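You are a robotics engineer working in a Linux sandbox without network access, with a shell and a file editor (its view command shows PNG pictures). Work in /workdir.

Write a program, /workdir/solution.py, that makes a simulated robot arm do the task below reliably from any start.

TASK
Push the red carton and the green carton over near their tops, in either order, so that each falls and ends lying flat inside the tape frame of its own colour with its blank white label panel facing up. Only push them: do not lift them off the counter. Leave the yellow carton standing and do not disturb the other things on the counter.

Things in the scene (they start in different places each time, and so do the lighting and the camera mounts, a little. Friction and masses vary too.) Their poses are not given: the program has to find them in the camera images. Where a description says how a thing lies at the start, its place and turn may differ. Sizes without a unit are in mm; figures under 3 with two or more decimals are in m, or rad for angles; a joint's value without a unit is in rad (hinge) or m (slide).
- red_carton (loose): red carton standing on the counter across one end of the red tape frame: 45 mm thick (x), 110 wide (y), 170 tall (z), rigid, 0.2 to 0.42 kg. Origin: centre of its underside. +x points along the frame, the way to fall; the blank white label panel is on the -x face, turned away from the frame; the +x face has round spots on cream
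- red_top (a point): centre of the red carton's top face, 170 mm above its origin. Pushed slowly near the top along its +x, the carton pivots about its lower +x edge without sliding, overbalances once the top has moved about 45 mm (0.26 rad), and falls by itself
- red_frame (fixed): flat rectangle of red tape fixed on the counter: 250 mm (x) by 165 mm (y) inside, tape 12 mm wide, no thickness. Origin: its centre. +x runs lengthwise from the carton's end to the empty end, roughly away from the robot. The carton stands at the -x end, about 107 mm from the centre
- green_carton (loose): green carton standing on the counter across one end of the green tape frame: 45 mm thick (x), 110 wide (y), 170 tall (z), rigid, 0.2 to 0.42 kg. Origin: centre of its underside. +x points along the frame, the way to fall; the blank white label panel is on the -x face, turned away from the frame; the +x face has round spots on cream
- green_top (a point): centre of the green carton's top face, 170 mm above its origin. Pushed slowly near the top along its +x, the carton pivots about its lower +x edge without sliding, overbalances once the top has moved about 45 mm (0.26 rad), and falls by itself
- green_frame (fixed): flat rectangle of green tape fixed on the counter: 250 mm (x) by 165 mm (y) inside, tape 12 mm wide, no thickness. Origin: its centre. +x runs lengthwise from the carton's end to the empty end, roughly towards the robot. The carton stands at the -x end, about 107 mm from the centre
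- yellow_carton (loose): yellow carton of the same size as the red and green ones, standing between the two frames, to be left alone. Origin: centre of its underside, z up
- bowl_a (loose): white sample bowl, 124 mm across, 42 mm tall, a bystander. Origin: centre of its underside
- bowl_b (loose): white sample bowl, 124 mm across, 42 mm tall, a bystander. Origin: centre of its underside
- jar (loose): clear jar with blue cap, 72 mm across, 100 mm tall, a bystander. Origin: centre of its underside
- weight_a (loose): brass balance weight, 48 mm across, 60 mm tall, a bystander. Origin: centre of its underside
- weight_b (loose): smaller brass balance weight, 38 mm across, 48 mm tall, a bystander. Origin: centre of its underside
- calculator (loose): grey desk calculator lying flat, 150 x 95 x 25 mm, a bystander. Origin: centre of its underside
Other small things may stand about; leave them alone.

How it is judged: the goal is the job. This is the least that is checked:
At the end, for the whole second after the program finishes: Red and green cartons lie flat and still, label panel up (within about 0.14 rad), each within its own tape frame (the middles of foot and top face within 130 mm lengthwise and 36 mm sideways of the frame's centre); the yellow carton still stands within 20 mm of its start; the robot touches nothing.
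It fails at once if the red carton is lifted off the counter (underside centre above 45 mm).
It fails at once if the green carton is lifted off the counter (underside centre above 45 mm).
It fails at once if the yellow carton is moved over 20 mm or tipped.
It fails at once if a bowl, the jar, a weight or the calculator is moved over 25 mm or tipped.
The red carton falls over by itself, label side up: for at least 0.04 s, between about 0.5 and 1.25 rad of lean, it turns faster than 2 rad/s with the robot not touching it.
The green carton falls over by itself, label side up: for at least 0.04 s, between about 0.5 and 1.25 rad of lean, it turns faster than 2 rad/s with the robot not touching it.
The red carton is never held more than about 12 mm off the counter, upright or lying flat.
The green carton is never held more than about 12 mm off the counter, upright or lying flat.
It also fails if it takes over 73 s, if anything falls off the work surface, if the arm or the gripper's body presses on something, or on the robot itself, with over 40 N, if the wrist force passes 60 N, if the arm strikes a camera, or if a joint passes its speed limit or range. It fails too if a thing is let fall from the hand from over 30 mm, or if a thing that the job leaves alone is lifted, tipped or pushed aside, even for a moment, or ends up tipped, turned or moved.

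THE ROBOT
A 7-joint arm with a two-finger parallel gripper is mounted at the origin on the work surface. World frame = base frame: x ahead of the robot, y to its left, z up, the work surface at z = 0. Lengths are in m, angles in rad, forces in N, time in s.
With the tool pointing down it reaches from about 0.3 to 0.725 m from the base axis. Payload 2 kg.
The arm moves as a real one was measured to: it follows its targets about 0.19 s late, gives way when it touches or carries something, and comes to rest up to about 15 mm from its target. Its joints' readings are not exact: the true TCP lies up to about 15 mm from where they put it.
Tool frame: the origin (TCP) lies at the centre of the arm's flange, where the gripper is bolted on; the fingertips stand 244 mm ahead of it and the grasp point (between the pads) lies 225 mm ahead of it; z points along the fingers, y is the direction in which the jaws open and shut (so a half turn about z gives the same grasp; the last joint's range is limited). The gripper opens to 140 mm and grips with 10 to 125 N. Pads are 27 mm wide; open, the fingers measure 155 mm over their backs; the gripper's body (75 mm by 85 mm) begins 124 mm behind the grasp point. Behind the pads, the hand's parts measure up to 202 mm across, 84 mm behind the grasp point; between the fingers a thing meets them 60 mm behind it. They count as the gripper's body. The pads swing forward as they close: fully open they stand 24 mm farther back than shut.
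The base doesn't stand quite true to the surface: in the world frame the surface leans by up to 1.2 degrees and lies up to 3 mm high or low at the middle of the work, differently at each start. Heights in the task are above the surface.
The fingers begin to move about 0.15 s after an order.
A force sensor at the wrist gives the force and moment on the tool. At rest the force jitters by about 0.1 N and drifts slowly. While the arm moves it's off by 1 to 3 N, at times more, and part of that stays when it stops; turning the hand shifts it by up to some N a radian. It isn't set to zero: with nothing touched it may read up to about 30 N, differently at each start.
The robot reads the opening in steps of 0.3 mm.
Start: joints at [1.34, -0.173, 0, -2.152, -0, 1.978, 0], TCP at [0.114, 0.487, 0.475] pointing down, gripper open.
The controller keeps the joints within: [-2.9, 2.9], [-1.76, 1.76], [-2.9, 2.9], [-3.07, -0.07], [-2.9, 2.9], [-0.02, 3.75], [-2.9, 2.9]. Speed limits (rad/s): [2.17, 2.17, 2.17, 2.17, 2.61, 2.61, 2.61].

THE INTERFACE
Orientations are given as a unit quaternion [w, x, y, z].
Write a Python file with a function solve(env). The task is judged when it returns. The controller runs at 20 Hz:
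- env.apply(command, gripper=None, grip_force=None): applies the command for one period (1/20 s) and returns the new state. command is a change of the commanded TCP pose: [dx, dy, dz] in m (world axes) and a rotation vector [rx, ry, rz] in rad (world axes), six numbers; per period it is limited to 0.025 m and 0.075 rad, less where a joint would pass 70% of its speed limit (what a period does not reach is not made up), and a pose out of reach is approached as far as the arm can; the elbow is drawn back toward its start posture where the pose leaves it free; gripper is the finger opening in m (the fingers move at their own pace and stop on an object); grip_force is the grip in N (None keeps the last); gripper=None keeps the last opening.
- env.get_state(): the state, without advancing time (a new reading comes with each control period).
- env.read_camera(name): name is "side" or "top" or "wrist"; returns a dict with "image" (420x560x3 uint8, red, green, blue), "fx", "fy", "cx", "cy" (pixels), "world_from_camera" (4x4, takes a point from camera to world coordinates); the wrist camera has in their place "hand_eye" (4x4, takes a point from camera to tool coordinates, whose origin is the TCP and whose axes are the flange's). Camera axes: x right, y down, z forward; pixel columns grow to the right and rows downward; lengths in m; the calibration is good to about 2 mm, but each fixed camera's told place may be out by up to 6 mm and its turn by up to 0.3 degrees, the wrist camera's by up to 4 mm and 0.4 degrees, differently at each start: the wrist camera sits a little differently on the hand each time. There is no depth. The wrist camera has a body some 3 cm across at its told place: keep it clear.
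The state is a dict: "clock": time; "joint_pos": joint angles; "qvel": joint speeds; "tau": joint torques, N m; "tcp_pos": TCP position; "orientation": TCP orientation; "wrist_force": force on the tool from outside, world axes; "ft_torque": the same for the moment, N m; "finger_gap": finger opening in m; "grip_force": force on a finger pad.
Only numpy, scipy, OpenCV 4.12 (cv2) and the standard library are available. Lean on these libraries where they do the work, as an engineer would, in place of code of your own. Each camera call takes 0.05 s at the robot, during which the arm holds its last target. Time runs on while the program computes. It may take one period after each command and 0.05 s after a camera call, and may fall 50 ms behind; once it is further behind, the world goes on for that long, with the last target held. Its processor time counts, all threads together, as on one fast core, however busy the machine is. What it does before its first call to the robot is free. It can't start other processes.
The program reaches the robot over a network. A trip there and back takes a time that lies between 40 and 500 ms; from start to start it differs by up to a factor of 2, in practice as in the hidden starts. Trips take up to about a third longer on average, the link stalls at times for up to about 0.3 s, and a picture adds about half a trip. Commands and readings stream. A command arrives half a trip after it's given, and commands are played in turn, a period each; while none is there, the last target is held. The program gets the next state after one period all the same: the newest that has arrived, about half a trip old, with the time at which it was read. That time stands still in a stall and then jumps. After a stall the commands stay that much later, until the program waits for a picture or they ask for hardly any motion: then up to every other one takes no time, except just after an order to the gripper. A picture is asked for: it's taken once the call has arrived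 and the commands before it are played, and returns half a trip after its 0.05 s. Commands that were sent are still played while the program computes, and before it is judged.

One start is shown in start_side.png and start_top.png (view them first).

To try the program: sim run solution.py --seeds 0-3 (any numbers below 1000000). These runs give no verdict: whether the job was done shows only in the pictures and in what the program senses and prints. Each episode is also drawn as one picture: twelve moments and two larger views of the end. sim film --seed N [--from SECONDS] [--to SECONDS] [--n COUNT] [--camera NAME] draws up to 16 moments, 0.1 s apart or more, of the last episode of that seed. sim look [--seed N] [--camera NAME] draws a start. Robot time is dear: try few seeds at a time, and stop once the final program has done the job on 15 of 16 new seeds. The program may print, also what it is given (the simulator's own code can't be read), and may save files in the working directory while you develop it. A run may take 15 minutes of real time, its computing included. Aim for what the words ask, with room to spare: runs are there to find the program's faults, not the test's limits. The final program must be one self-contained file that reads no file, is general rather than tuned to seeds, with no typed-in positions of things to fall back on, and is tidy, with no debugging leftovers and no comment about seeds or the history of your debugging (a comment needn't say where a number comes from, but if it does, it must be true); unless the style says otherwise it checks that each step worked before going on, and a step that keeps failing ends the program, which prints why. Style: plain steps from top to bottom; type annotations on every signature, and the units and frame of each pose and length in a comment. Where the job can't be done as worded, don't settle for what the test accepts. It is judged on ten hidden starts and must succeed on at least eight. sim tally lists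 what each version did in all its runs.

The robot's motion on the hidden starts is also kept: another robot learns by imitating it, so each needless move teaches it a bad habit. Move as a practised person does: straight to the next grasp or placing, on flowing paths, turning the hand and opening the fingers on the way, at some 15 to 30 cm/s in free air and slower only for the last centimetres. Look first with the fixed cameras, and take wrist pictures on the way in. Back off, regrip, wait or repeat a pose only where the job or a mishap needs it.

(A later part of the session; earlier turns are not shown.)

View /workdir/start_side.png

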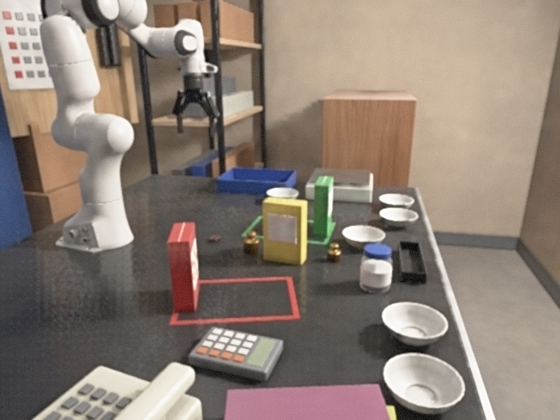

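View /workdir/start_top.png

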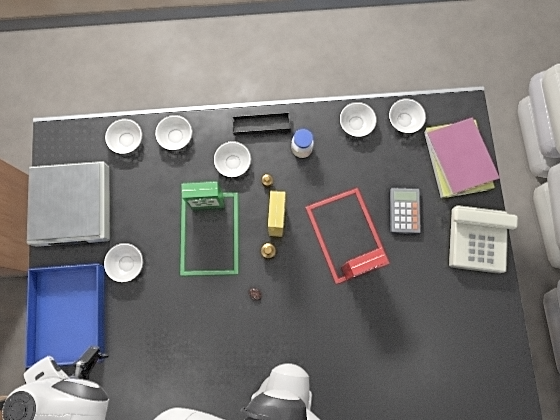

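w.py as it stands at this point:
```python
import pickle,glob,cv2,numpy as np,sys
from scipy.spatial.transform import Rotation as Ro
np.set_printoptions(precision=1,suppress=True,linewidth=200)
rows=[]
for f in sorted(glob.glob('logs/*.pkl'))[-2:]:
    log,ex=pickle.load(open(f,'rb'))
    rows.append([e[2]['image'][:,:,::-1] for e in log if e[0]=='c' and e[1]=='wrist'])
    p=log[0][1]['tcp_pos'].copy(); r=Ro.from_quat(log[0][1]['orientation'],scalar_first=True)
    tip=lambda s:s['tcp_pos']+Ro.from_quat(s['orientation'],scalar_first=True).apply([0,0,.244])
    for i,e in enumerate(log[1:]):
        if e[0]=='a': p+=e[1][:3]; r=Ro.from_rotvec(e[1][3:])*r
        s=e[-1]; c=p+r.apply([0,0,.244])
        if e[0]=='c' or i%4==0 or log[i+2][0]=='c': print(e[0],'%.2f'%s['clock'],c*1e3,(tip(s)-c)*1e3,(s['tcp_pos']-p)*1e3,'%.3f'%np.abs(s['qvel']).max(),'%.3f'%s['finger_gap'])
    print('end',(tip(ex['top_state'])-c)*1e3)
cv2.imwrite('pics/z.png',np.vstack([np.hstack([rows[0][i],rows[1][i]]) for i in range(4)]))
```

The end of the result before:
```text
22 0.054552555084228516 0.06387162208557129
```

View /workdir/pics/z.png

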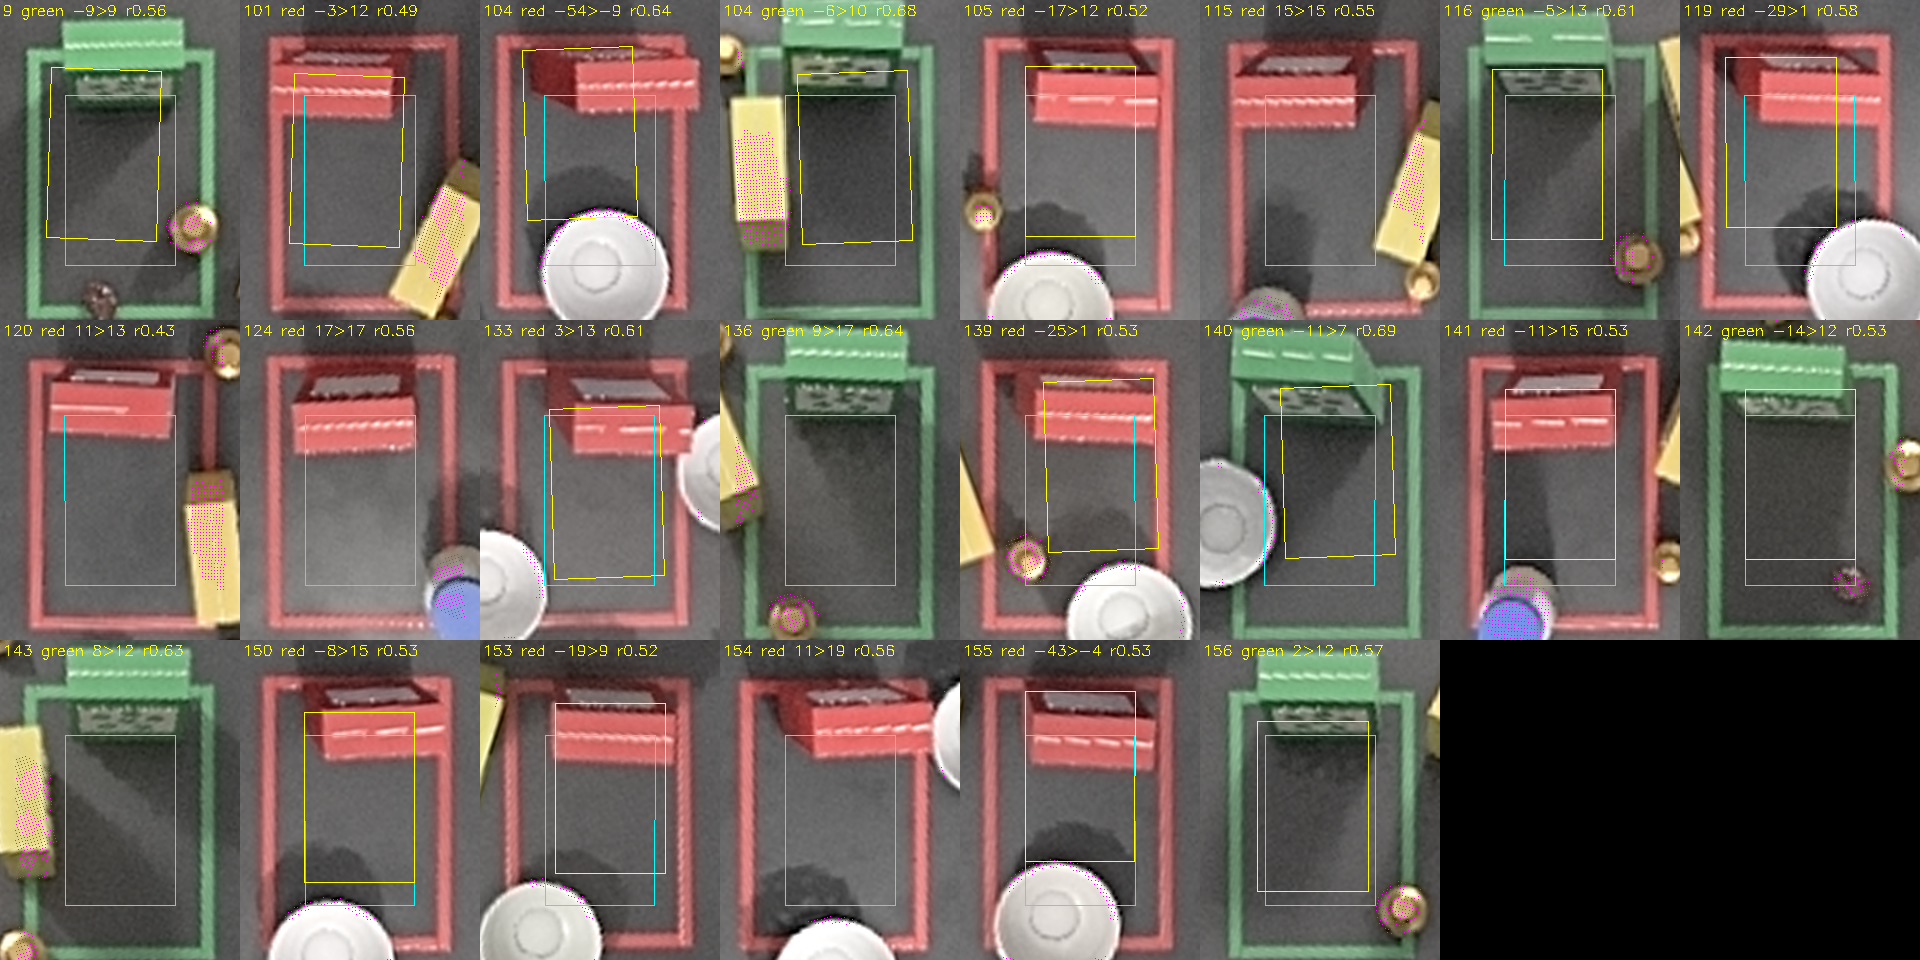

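```bash
cd /workdir; mv logs/* old/; cat > rep.py <<'E'
# replay logged pictures through solution.py, drawing the fits
import pickle,glob,cv2,numpy as np,sys,time,solution as S
np.set_printoptions(precision=1,suppress=True,linewidth=200)
tiles=[]; diffs=[]; fw=S.fit_site_from_wrist; bs=S.best_slide
S.Arm.creep=lambda *a:None
for f in sys.argv[1:]:
    log,ex=pickle.load(open(f,'rb')); cams=[e for e in log if e[0]=='c']
    a=cams[0][2]['image']; b=ex['top']['image']; diffs.append(np.dstack([b.min(2),a.min(2),a.min(2)]))
    class E:
        st=log[0][1]
        def get_state(s): return s.st
        def apply(s,*a,**k): return s.st
        def read_camera(s,n):
            e=cams.pop(0); s.st=e[3]
            if n=='wrist': tiles.append(e[2]['image'][:320,:,::-1].copy())
            return e[2]
    def rel(fr,c): return np.r_[fr.to_local(c.origin)[:2]*1e3,(c.yaw-fr.yaw)*100]
    def fo(v,c,g,size):
        t=time.process_time(); p=fw(v,c,g,size); t=time.process_time()-t
        if p:
            for q,s in((p.frame,S.FRAME_OUTSIDE),(p.frame,S.FRAME_INSIDE),(p.carton,size)): cv2.polylines(tiles[-1],[(v.outline(q,s)*16).astype(np.int32)],True,(0,255,255),1,cv2.LINE_AA,4)
        print('  ',c,'S' if size[2]>.1 else 'L',*(('frame shift',(p.frame.origin-g.frame.origin)*1e3,'z %.0f'%(p.frame.origin[2]*1e3),'carton',rel(p.frame,p.carton),'expected',rel(g.frame,g.carton)) if p else [None]),'%.0fms'%(t*1e3))
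        return p
    S.fit_site_from_wrist=fo
    q=np.array([e[2]['joint_pos'] for e in log if e[0]=='a']+[log[0][1]['joint_pos']])
    print(f,'q7 min %.2f q4 max %.2f'%(q[:,6].min(),q[:,3].max()))
    try: S.solve(E())
    except IndexError: print('out of pictures')
while len(tiles)%4: tiles.append(tiles[0]*0)
cv2.imwrite('pics/z.png',np.vstack([np.hstack(tiles[i:i+4]) for i in range(0,min(len(tiles),24),4)]))
while len(diffs)%4: diffs.append(diffs[0]*0)
cv2.imwrite('pics/d.png',np.vstack([np.hstack([cv2.resize(d[110:340,100:450],None,fx=1.5,fy=1.5) for d in diffs[i:i+4]]) for i in range(0,len(diffs),4)]))
E
cat > go.sh <<'E'
cat solution.py wrap.txt > dev.py; rm -f out.txt
for s in "$@"; do sim run dev.py --seeds $s | tee -a out.txt; done
OMP_NUM_THREADS=1 python3 rep.py $(grep -o 'logs/.*pkl' out.txt)
E
bash go.sh 7 9 105
```

View /workdir/pics/z.png

```text
seed 7: ran (14.82 s, 0.06 s of it while the program computed)
  peaks (forces smoothed over 0.04 s; joint_speed as a share of its limit): {'wrist_N': 1.5, 'joint_speed': 0.26}
  printed:
    The green carton lies label up, 20 mm clear of its tape.
    The red carton lies label up, 19 mm clear of its tape.
    logs/1799218557147185788.pkl
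seed 7 drawn, picture: /workdir/pics/film_19_7.png
1 run
seed 9: ran (23.65 s, 0.13 s of it while the program computed)
  peaks (forces smoothed over 0.04 s; joint_speed as a share of its limit): {'wrist_N': 2.07, 'joint_speed': 0.69}
  printed:
    The green carton's landing has -13 mm of room: sliding it first.
    The green carton lies label up, 9 mm clear of its tape.
    The red carton lies label up, 21 mm clear of its tape.
    logs/1799218580558753153.pkl
seed 9 drawn, picture: /workdir/pics/film_20_9.png
1 run
seed 105: ran (17.52 s, 0.31 s of it while the program computed)
  peaks (forces smoothed over 0.04 s; joint_speed as a share of its limit): {'wrist_N': 5.29, 'joint_speed': 0.65}
  printed:
    The red carton's landing has -11 mm of room: sliding it first.
    Stopped: the red carton is seen neither standing nor lying label up.
    logs/1799218600340020690.pkl
seed 105 drawn, picture: /workdir/pics/film_21_105.png
1 run
logs/1799218557147185788.pkl q7 min -1.82 q4 max -1.57
   green S frame shift [20.7 -3.6  7.9] z 8 carton [-101.5    1.     2. ] expected [-107.   -0.    0.] 26ms
   green L frame shift [-12.5   0.6   9.3] z 17 carton [5.2 4.2 3.5] expected [6.  3.2 2. ] 27ms
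The green carton lies label up, 20 mm clear of its tape.
   red S frame shift [ -2.8 -19.2   2.8] z 3 carton [-110.3   -5.1   -1.5] expected [-107.    0.    0.] 32ms
   red L frame shift [8.2 5.5 3.7] z 7 carton [ 0.7 -6.7 -2.4] expected [-2.8 -6.8 -1.5] 27ms
The red carton lies label up, 19 mm clear of its tape.
logs/1799218580558753153.pkl q7 min -2.49 q4 max -1.63
   green S frame shift [ 13.6 -18.    2.2] z 2 carton [-102.2    0.6    2.9] expected [-107.    0.    0.] 28ms
   green S frame shift [-9.9  7.   0.5] z 3 carton [-101.4    0.2    2.9] expected [-102.2    0.6    2.9] 26ms
The green carton's landing has -13 mm of room: sliding it first.
   green S frame shift [ 8.1  6.  -5.5] z -3 carton [-142.   -16.6   -0.4] expected [-135.9  -18.3   -0.1] 27ms
   green L frame shift [-10.1  -7.1  10.8] z 8 carton [-30.2 -16.4  -1.5] expected [-34.5 -17.1  -0.4] 31ms
The green carton lies label up, 9 mm clear of its tape.
   red S frame shift [ -5.5 -26.8   2. ] z 2 carton [-103.5    6.3   -7. ] expected [-107.   -0.    0.] 30ms
   red L frame shift [5.1 7.8 4.5] z 6 carton [-0.5 -3.7 -3.9] expected [ 3.7 -1.3 -7. ] 32ms
The red carton lies label up, 21 mm clear of its tape.
logs/1799218600340020690.pkl q7 min -1.48 q4 max -1.20
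   red S frame shift [ 12.6 -22.7   1.7] z 2 carton [-115.5    5.2    0.3] expected [-107.    0.    0.] 33ms
   red S frame shift [-7.9  8.8  3.2] z 5 carton [-112.5    3.8   -1.8] expected [-115.5    5.2    0.3] 26ms
The red carton's landing has -11 mm of room: sliding it first.
   red S frame shift [-43.2 -25.  -39.7] z -35 carton [-128.7   14.    -1. ] expected [-135.3   15.7   -1.8] 39ms
   red L None 26ms
   red S None 36ms
   red L None 28ms
   red S None 37ms
   red L None 32ms
   red S None 41ms
Stopped: the red carton is seen neither standing nor lying label up.
```

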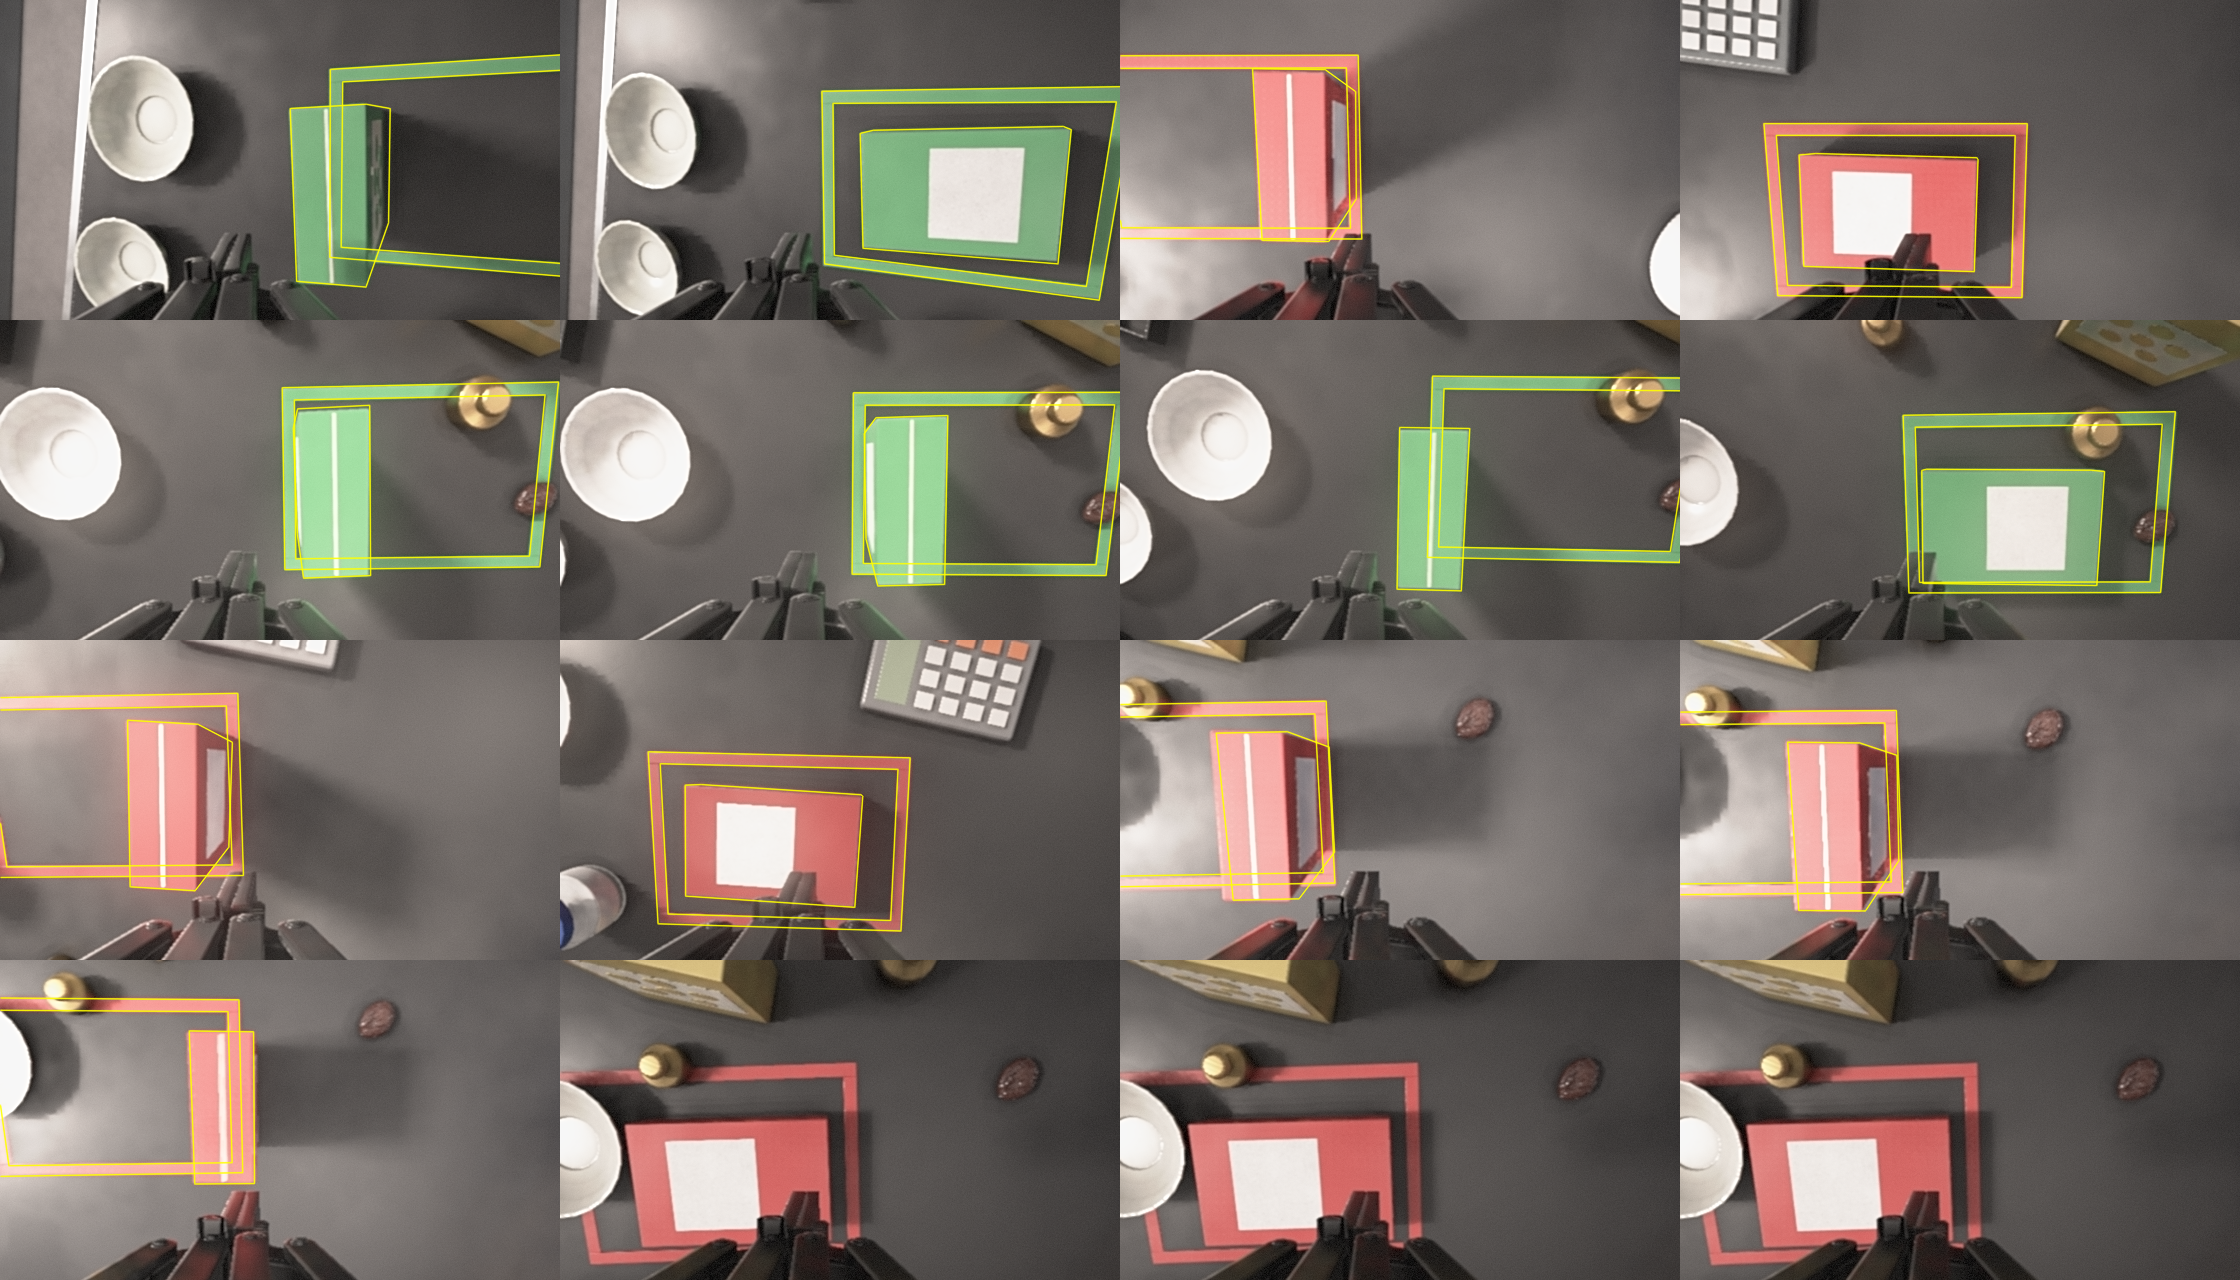

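```bash
cd /workdir; cat > w.py <<'E'
import pickle,glob,cv2,numpy as np,sys
from scipy.spatial.transform import Rotation as Ro
np.set_printoptions(precision=0,suppress=True,linewidth=200)
log,ex=pickle.load(open(sys.argv[1],'rb'))
p=log[0][1]['tcp_pos'].copy(); r=Ro.from_quat(log[0][1]['orientation'],scalar_first=True)
tip=lambda s:s['tcp_pos']+Ro.from_quat(s['orientation'],scalar_first=True).apply([0,0,.244])
for i,e in enumerate(log[1:]):
    if e[0]=='a': p+=e[1][:3]; r=Ro.from_rotvec(e[1][3:])*r
    s=e[-1]; c=p+r.apply([0,0,.244])
    if e[0]=='c' or i%3==0 or log[i+2][0]=='c': print(e[0],'%.2f'%s['clock'],c*1e3,tip(s)*1e3,(tip(s)-c)*1e3,'%.2f'%np.abs(s['qvel']).max(),np.abs(s['qvel']).argmax()+1,'q4 %.2f'%s['joint_pos'][3],s['wrist_force']-log[0][1]['wrist_force'])
E
python3 w.py logs/1799218600340020690.pkl; sim film --seed 105 --from 4 --to 15 --n 16 --camera side
```

```text
c 0.17 [115. 487. 232.] [115. 487. 232.] [-0. -0. -0.] 0.00 1 q4 -2.15 [ 0. -0. -0.]
a 0.38 [118. 484. 232.] [115. 487. 232.] [-3.  3.  0.] 0.00 1 q4 -2.15 [ 0. -0.  0.]
a 0.53 [134. 469. 231.] [115. 487. 232.] [-19.  18.   0.] 0.00 3 q4 -2.15 [ 0.  0. -0.]
a 0.68 [159. 444. 231.] [117. 486. 232.] [-42.  43.   1.] 0.11 7 q4 -2.15 [-1.  2.  0.]
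a 0.82 [186. 418. 230.] [130. 478. 230.] [-56.  61.  -0.] 0.39 7 q4 -2.16 [-2.  2.  0.]
a 0.98 [213. 391. 230.] [159. 456. 228.] [-54.  65.  -1.] 0.55 7 q4 -2.20 [-1.  0.  2.]
a 1.13 [240. 365. 229.] [190. 429. 229.] [-50.  64.  -1.] 0.57 7 q4 -2.24 [2. 0. 0.]
a 1.27 [267. 339. 229.] [217. 403. 229.] [-50.  64.   0.] 0.56 7 q4 -2.28 [ 1.  1. -1.]
a 1.43 [294. 313. 228.] [245. 374. 229.] [-49.  61.   1.] 0.57 7 q4 -2.31 [ 0. -1. -0.]
a 1.57 [321. 287. 228.] [270. 349. 228.] [-51.  62.   1.] 0.59 7 q4 -2.33 [ 1. -0.  0.]
a 1.73 [348. 261. 227.] [298. 320. 228.] [-50.  60.   1.] 0.61 7 q4 -2.35 [-1. -1.  0.]
a 1.88 [375. 235. 226.] [324. 293. 227.] [-50.  59.   1.] 0.63 7 q4 -2.35 [-1.  0. -1.]
a 2.03 [402. 209. 226.] [348. 265. 225.] [-54.  56.  -1.] 0.64 7 q4 -2.35 [-1. -0. -1.]
a 2.18 [427. 184. 225.] [369. 236. 224.] [-57.  52.  -1.] 0.65 7 q4 -2.34 [ 1. -0.  1.]
a 2.33 [441. 171. 225.] [392. 210. 226.] [-48.  39.   1.] 0.66 7 q4 -2.32 [ 0. -2.  1.]
a 2.48 [443. 169. 225.] [416. 184. 227.] [-27.  16.   2.] 0.53 7 q4 -2.29 [1. 0. 1.]
c 2.73 [443. 169. 225.] [436. 163. 225.] [-7. -5.  0.] 0.10 2 q4 -2.26 [ 0. -1.  0.]
c 2.96 [443. 169. 225.] [438. 164. 224.] [-5. -4. -1.] 0.02 3 q4 -2.25 [ 0. -0. -0.]
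a 3.08 [443. 169. 225.] [437. 165. 224.] [-5. -4. -1.] 0.00 6 q4 -2.25 [-0. -0.  0.]
a 3.23 [448. 167. 225.] [438. 165. 224.] [-10.  -2.  -1.] 0.00 7 q4 -2.25 [-0. -0.  0.]
a 3.38 [465. 160. 226.] [438. 164. 224.] [-27.   5.  -2.] 0.10 1 q4 -2.25 [-1.  0.  1.]
a 3.53 [487. 151. 227.] [444. 164. 226.] [-43.  13.  -1.] 0.30 7 q4 -2.23 [-2.  1.  0.]
a 3.68 [510. 142. 228.] [455. 158. 228.] [-54.  16.   1.] 0.75 4 q4 -2.16 [-2. -0.  1.]
a 3.83 [532. 134. 229.] [474. 147. 232.] [-58.  14.   4.] 1.06 4 q4 -2.02 [-1. -1. -0.]
a 3.98 [552. 126. 227.] [495. 137. 235.] [-57.  11.   8.] 1.24 4 q4 -1.85 [-0. -1.  1.]
a 4.13 [560. 122. 213.] [517. 128. 236.] [-43.   5.  23.] 1.39 4 q4 -1.65 [ 1. -1.  1.]
a 4.28 [560. 122. 190.] [538. 121. 232.] [-22.  -1.  42.] 1.17 4 q4 -1.45 [1. 1. 2.]
a 4.43 [559. 122. 166.] [555. 117. 213.] [-3. -5. 47.] 0.52 2 q4 -1.33 [ 3. -1.  1.]
a 4.58 [557. 122. 142.] [556. 117. 188.] [-2. -5. 46.] 0.24 2 q4 -1.32 [ 1.  0. -2.]
a 4.72 [556. 122. 118.] [557. 120. 167.] [ 1. -2. 49.] 0.31 6 q4 -1.33 [3. 0. 0.]
a 4.88 [555. 122.  94.] [558. 123. 144.] [ 3.  1. 50.] 0.36 6 q4 -1.37 [ 1.  1. -1.]
a 5.03 [554. 122.  70.] [557. 124. 122.] [ 3.  2. 51.] 0.36 6 q4 -1.41 [0. 1. 0.]
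a 5.18 [553. 122.  48.] [555. 125.  98.] [ 3.  3. 50.] 0.35 6 q4 -1.45 [ 1.  2. -0.]
a 5.33 [552. 122.  35.] [553. 125.  74.] [ 1.  3. 39.] 0.33 6 q4 -1.48 [ 1. -0. -1.]
a 5.48 [552. 122.  33.] [551. 125.  52.] [-1.  3. 19.] 0.25 6 q4 -1.51 [ 0.  0. -2.]
a 5.63 [550. 122.  30.] [549. 125.  37.] [-1.  3.  7.] 0.11 3 q4 -1.52 [ 1.  0. -2.]
a 5.78 [548. 121.  30.] [549. 125.  33.] [0. 3. 3.] 0.09 3 q4 -1.52 [ 1. -0. -0.]
a 5.93 [546. 121.  30.] [549. 124.  32.] [3. 3. 2.] 0.09 3 q4 -1.53 [ 0.  0. -0.]
a 6.08 [545. 120.  30.] [548. 124.  30.] [4. 3. 0.] 0.08 3 q4 -1.53 [ 1.  0. -0.]
a 6.23 [543. 120.  31.] [547. 123.  29.] [ 4.  3. -2.] 0.07 3 q4 -1.53 [ 1.  0. -0.]
a 6.38 [542. 120.  32.] [546. 123.  28.] [ 5.  3. -4.] 0.07 3 q4 -1.54 [ 1.  0. -1.]
a 6.53 [540. 120.  33.] [545. 123.  29.] [ 4.  3. -4.] 0.07 3 q4 -1.55 [ 1. -0. -1.]
a 6.68 [540. 120.  33.] [543. 123.  30.] [ 4.  3. -4.] 0.06 3 q4 -1.55 [ 1. -1.  0.]
a 6.83 [539. 120.  34.] [542. 123.  31.] [ 3.  3. -3.] 0.06 3 q4 -1.56 [ 1. -1. -0.]
a 6.98 [535. 121.  34.] [541. 123.  32.] [ 6.  1. -2.] 0.05 3 q4 -1.57 [ 1. -0. -0.]
a 7.12 [530. 123.  34.] [540. 123.  32.] [10. -0. -2.] 0.06 4 q4 -1.57 [ 1. -1. -0.]
a 7.28 [526. 125.  34.] [537. 124.  32.] [11. -1. -2.] 0.11 4 q4 -1.58 [ 1. -1. -1.]
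a 7.43 [522. 126.  34.] [533. 126.  32.] [11. -0. -2.] 0.13 4 q4 -1.60 [ 1. -0.  0.]
a 7.58 [518. 128.  35.] [530. 127.  32.] [12. -0. -2.] 0.12 4 q4 -1.62 [ 1. -0.  0.]
a 7.73 [514. 129.  35.] [526. 129.  32.] [13.  0. -3.] 0.12 4 q4 -1.64 [ 2. -0. -1.]
a 7.88 [511. 130.  35.] [522. 130.  32.] [12.  1. -3.] 0.12 4 q4 -1.66 [ 2.  0. -0.]
a 8.03 [508. 130.  35.] [518. 132.  32.] [10.  1. -3.] 0.11 4 q4 -1.68 [ 2. -0. -0.]
a 8.18 [507. 131.  35.] [515. 133.  32.] [ 8.  2. -3.] 0.09 4 q4 -1.69 [ 1. -1. -1.]
a 8.33 [506. 131.  35.] [512. 133.  33.] [ 6.  2. -3.] 0.07 4 q4 -1.70 [ 1. -0. -1.]
a 8.48 [507. 131.  35.] [510. 134.  33.] [ 4.  3. -2.] 0.05 4 q4 -1.71 [ 1.  0. -1.]
a 8.63 [516. 129.  35.] [509. 134.  33.] [-7.  5. -2.] 0.02 4 q4 -1.72 [ 1.  0. -1.]
a 8.78 [536. 125.  35.] [509. 134.  33.] [-27.   9.  -2.] 0.02 1 q4 -1.72 [ 1.  0. -0.]
a 8.93 [550. 123.  51.] [512. 132.  34.] [-38.   9. -16.] 0.14 4 q4 -1.71 [ 0.  1. -1.]
a 9.08 [554. 122.  84.] [529. 128.  38.] [-25.   6. -46.] 0.45 4 q4 -1.67 [ 1. -1. -0.]
a 9.23 [556. 122. 122.] [543. 125.  51.] [-13.   3. -71.] 0.49 4 q4 -1.59 [ 0. -1. -2.]
a 9.38 [558. 122. 159.] [551. 124.  76.] [ -7.   2. -84.] 0.56 6 q4 -1.52 [ 3. -0. -1.]
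a 9.53 [560. 122. 196.] [557. 125. 113.] [ -4.   3. -83.] 0.58 6 q4 -1.45 [ 3. -1. -0.]
a 9.68 [561. 122. 222.] [559. 126. 153.] [ -3.   4. -70.] 0.60 6 q4 -1.38 [ 3.  0. -1.]
a 9.82 [562. 122. 230.] [559. 126. 189.] [ -2.   4. -41.] 0.56 6 q4 -1.30 [ 1. -0.  2.]
a 9.98 [561. 122. 230.] [561. 126. 219.] [  1.   3. -10.] 0.34 4 q4 -1.23 [1. 0. 2.]
a 10.13 [548. 127. 230.] [563. 126. 230.] [15. -1.  0.] 0.05 4 q4 -1.20 [ 0. -0.  1.]
a 10.28 [519. 137. 230.] [562. 126. 230.] [ 43. -11.   0.] 0.07 4 q4 -1.20 [ 2. -1.  1.]
a 10.43 [487. 148. 230.] [560. 131. 226.] [ 73. -17.  -4.] 0.81 4 q4 -1.27 [ 2.  1. -1.]
a 10.58 [455. 159. 230.] [553. 142. 226.] [ 98. -17.  -4.] 1.14 4 q4 -1.43 [ 2. -0.  0.]
a 10.73 [429. 168. 230.] [547. 160. 247.] [117.  -8.  17.] 1.16 2 q4 -1.60 [-0.  0. -2.]
a 10.88 [420. 172. 230.] [531. 181. 279.] [111.  10.  49.] 1.23 2 q4 -1.77 [ 1. -0.  2.]
a 10.98 [419. 172. 230.] [507. 190. 288.] [87. 18. 58.] 1.32 4 q4 -1.89 [-3.  1.  6.]
c 11.45 [419. 172. 230.] [428. 173. 225.] [ 8.  1. -5.] 0.02 6 q4 -2.22 [-0. -0.  1.]
a 11.60 [419. 171. 228.] [428. 173. 226.] [ 9.  2. -2.] 0.02 2 q4 -2.22 [ 0. -0.  1.]
a 11.75 [415. 165. 215.] [428. 173. 227.] [14.  7. 12.] 0.01 2 q4 -2.22 [0. 0. 0.]
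a 11.90 [408. 156. 195.] [429. 172. 225.] [20. 15. 31.] 0.10 6 q4 -2.23 [-0.  0.  1.]
a 12.05 [402. 147. 174.] [428. 167. 215.] [26. 20. 41.] 0.31 4 q4 -2.26 [1. 1. 0.]
a 12.20 [395. 138. 153.] [423. 159. 195.] [28. 21. 42.] 0.43 4 q4 -2.31 [-1.  0. -1.]
a 12.35 [389. 129. 132.] [417. 149. 172.] [28. 21. 40.] 0.43 4 q4 -2.38 [ 0. -1. -0.]
a 12.50 [387. 122. 117.] [409. 140. 150.] [22. 18. 33.] 0.41 4 q4 -2.44 [-0.  1. -1.]
a 12.65 [394. 120. 113.] [402. 131. 129.] [ 8. 11. 16.] 0.35 6 q4 -2.50 [-1.  0. -2.]
a 12.80 [405. 120. 113.] [397. 124. 116.] [-7.  4.  3.] 0.18 6 q4 -2.54 [-0.  0. -1.]
a 12.95 [415. 120. 114.] [400. 121. 113.] [-15.   1.  -1.] 0.08 6 q4 -2.54 [-0. -0.  0.]
a 13.10 [426. 120. 114.] [406. 120. 113.] [-20.   0.  -1.] 0.13 4 q4 -2.53 [-0. -1.  1.]
a 13.25 [436. 120. 115.] [416. 120. 115.] [-21.   0.  -1.] 0.20 4 q4 -2.51 [-0. -0.  0.]
a 13.40 [447. 120. 116.] [427. 120. 116.] [-20.   0.  -1.] 0.22 4 q4 -2.48 [-1. -1. -0.]
a 13.54 [457. 120. 117.] [438. 120. 116.] [-19.   1.  -1.] 0.22 4 q4 -2.45 [0. 0. 1.]
a 13.70 [468. 120. 118.] [450. 121. 117.] [-17.   1.  -2.] 0.21 4 q4 -2.41 [-1. -1.  1.]
a 13.85 [478. 119. 125.] [462. 121. 117.] [-16.   1.  -8.] 0.21 4 q4 -2.38 [-1. -0.  0.]
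a 14.00 [487. 119. 143.] [474. 121. 118.] [-13.   2. -24.] 0.23 4 q4 -2.35 [-0.  0.  0.]
a 14.15 [497. 119. 165.] [485. 121. 123.] [-11.   2. -42.] 0.31 4 q4 -2.31 [-0. -0. -1.]
a 14.30 [504. 119. 183.] [495. 121. 137.] [ -9.   2. -45.] 0.39 4 q4 -2.26 [-1. -1. -1.]
a 14.45 [507. 119. 190.] [505. 122. 160.] [ -2.   2. -30.] 0.41 4 q4 -2.19 [ 1. -0. -1.]
a 14.55 [508. 119. 190.] [511. 122. 174.] [  4.   3. -16.] 0.34 4 q4 -2.16 [ 0. -1. -0.]
c 14.79 [508. 119. 190.] [519. 122. 190.] [11.  3. -0.] 0.04 4 q4 -2.11 [-0.  0.  0.]
c 15.08 [508. 119. 190.] [518. 122. 187.] [11.  3. -3.] 0.02 2 q4 -2.11 [-0. -0. -1.]
c 15.38 [508. 119. 190.] [519. 122. 187.] [11.  3. -3.] 0.00 4 q4 -2.11 [-0.  0.  0.]
picture: /workdir/pics/part_1_105.png
```

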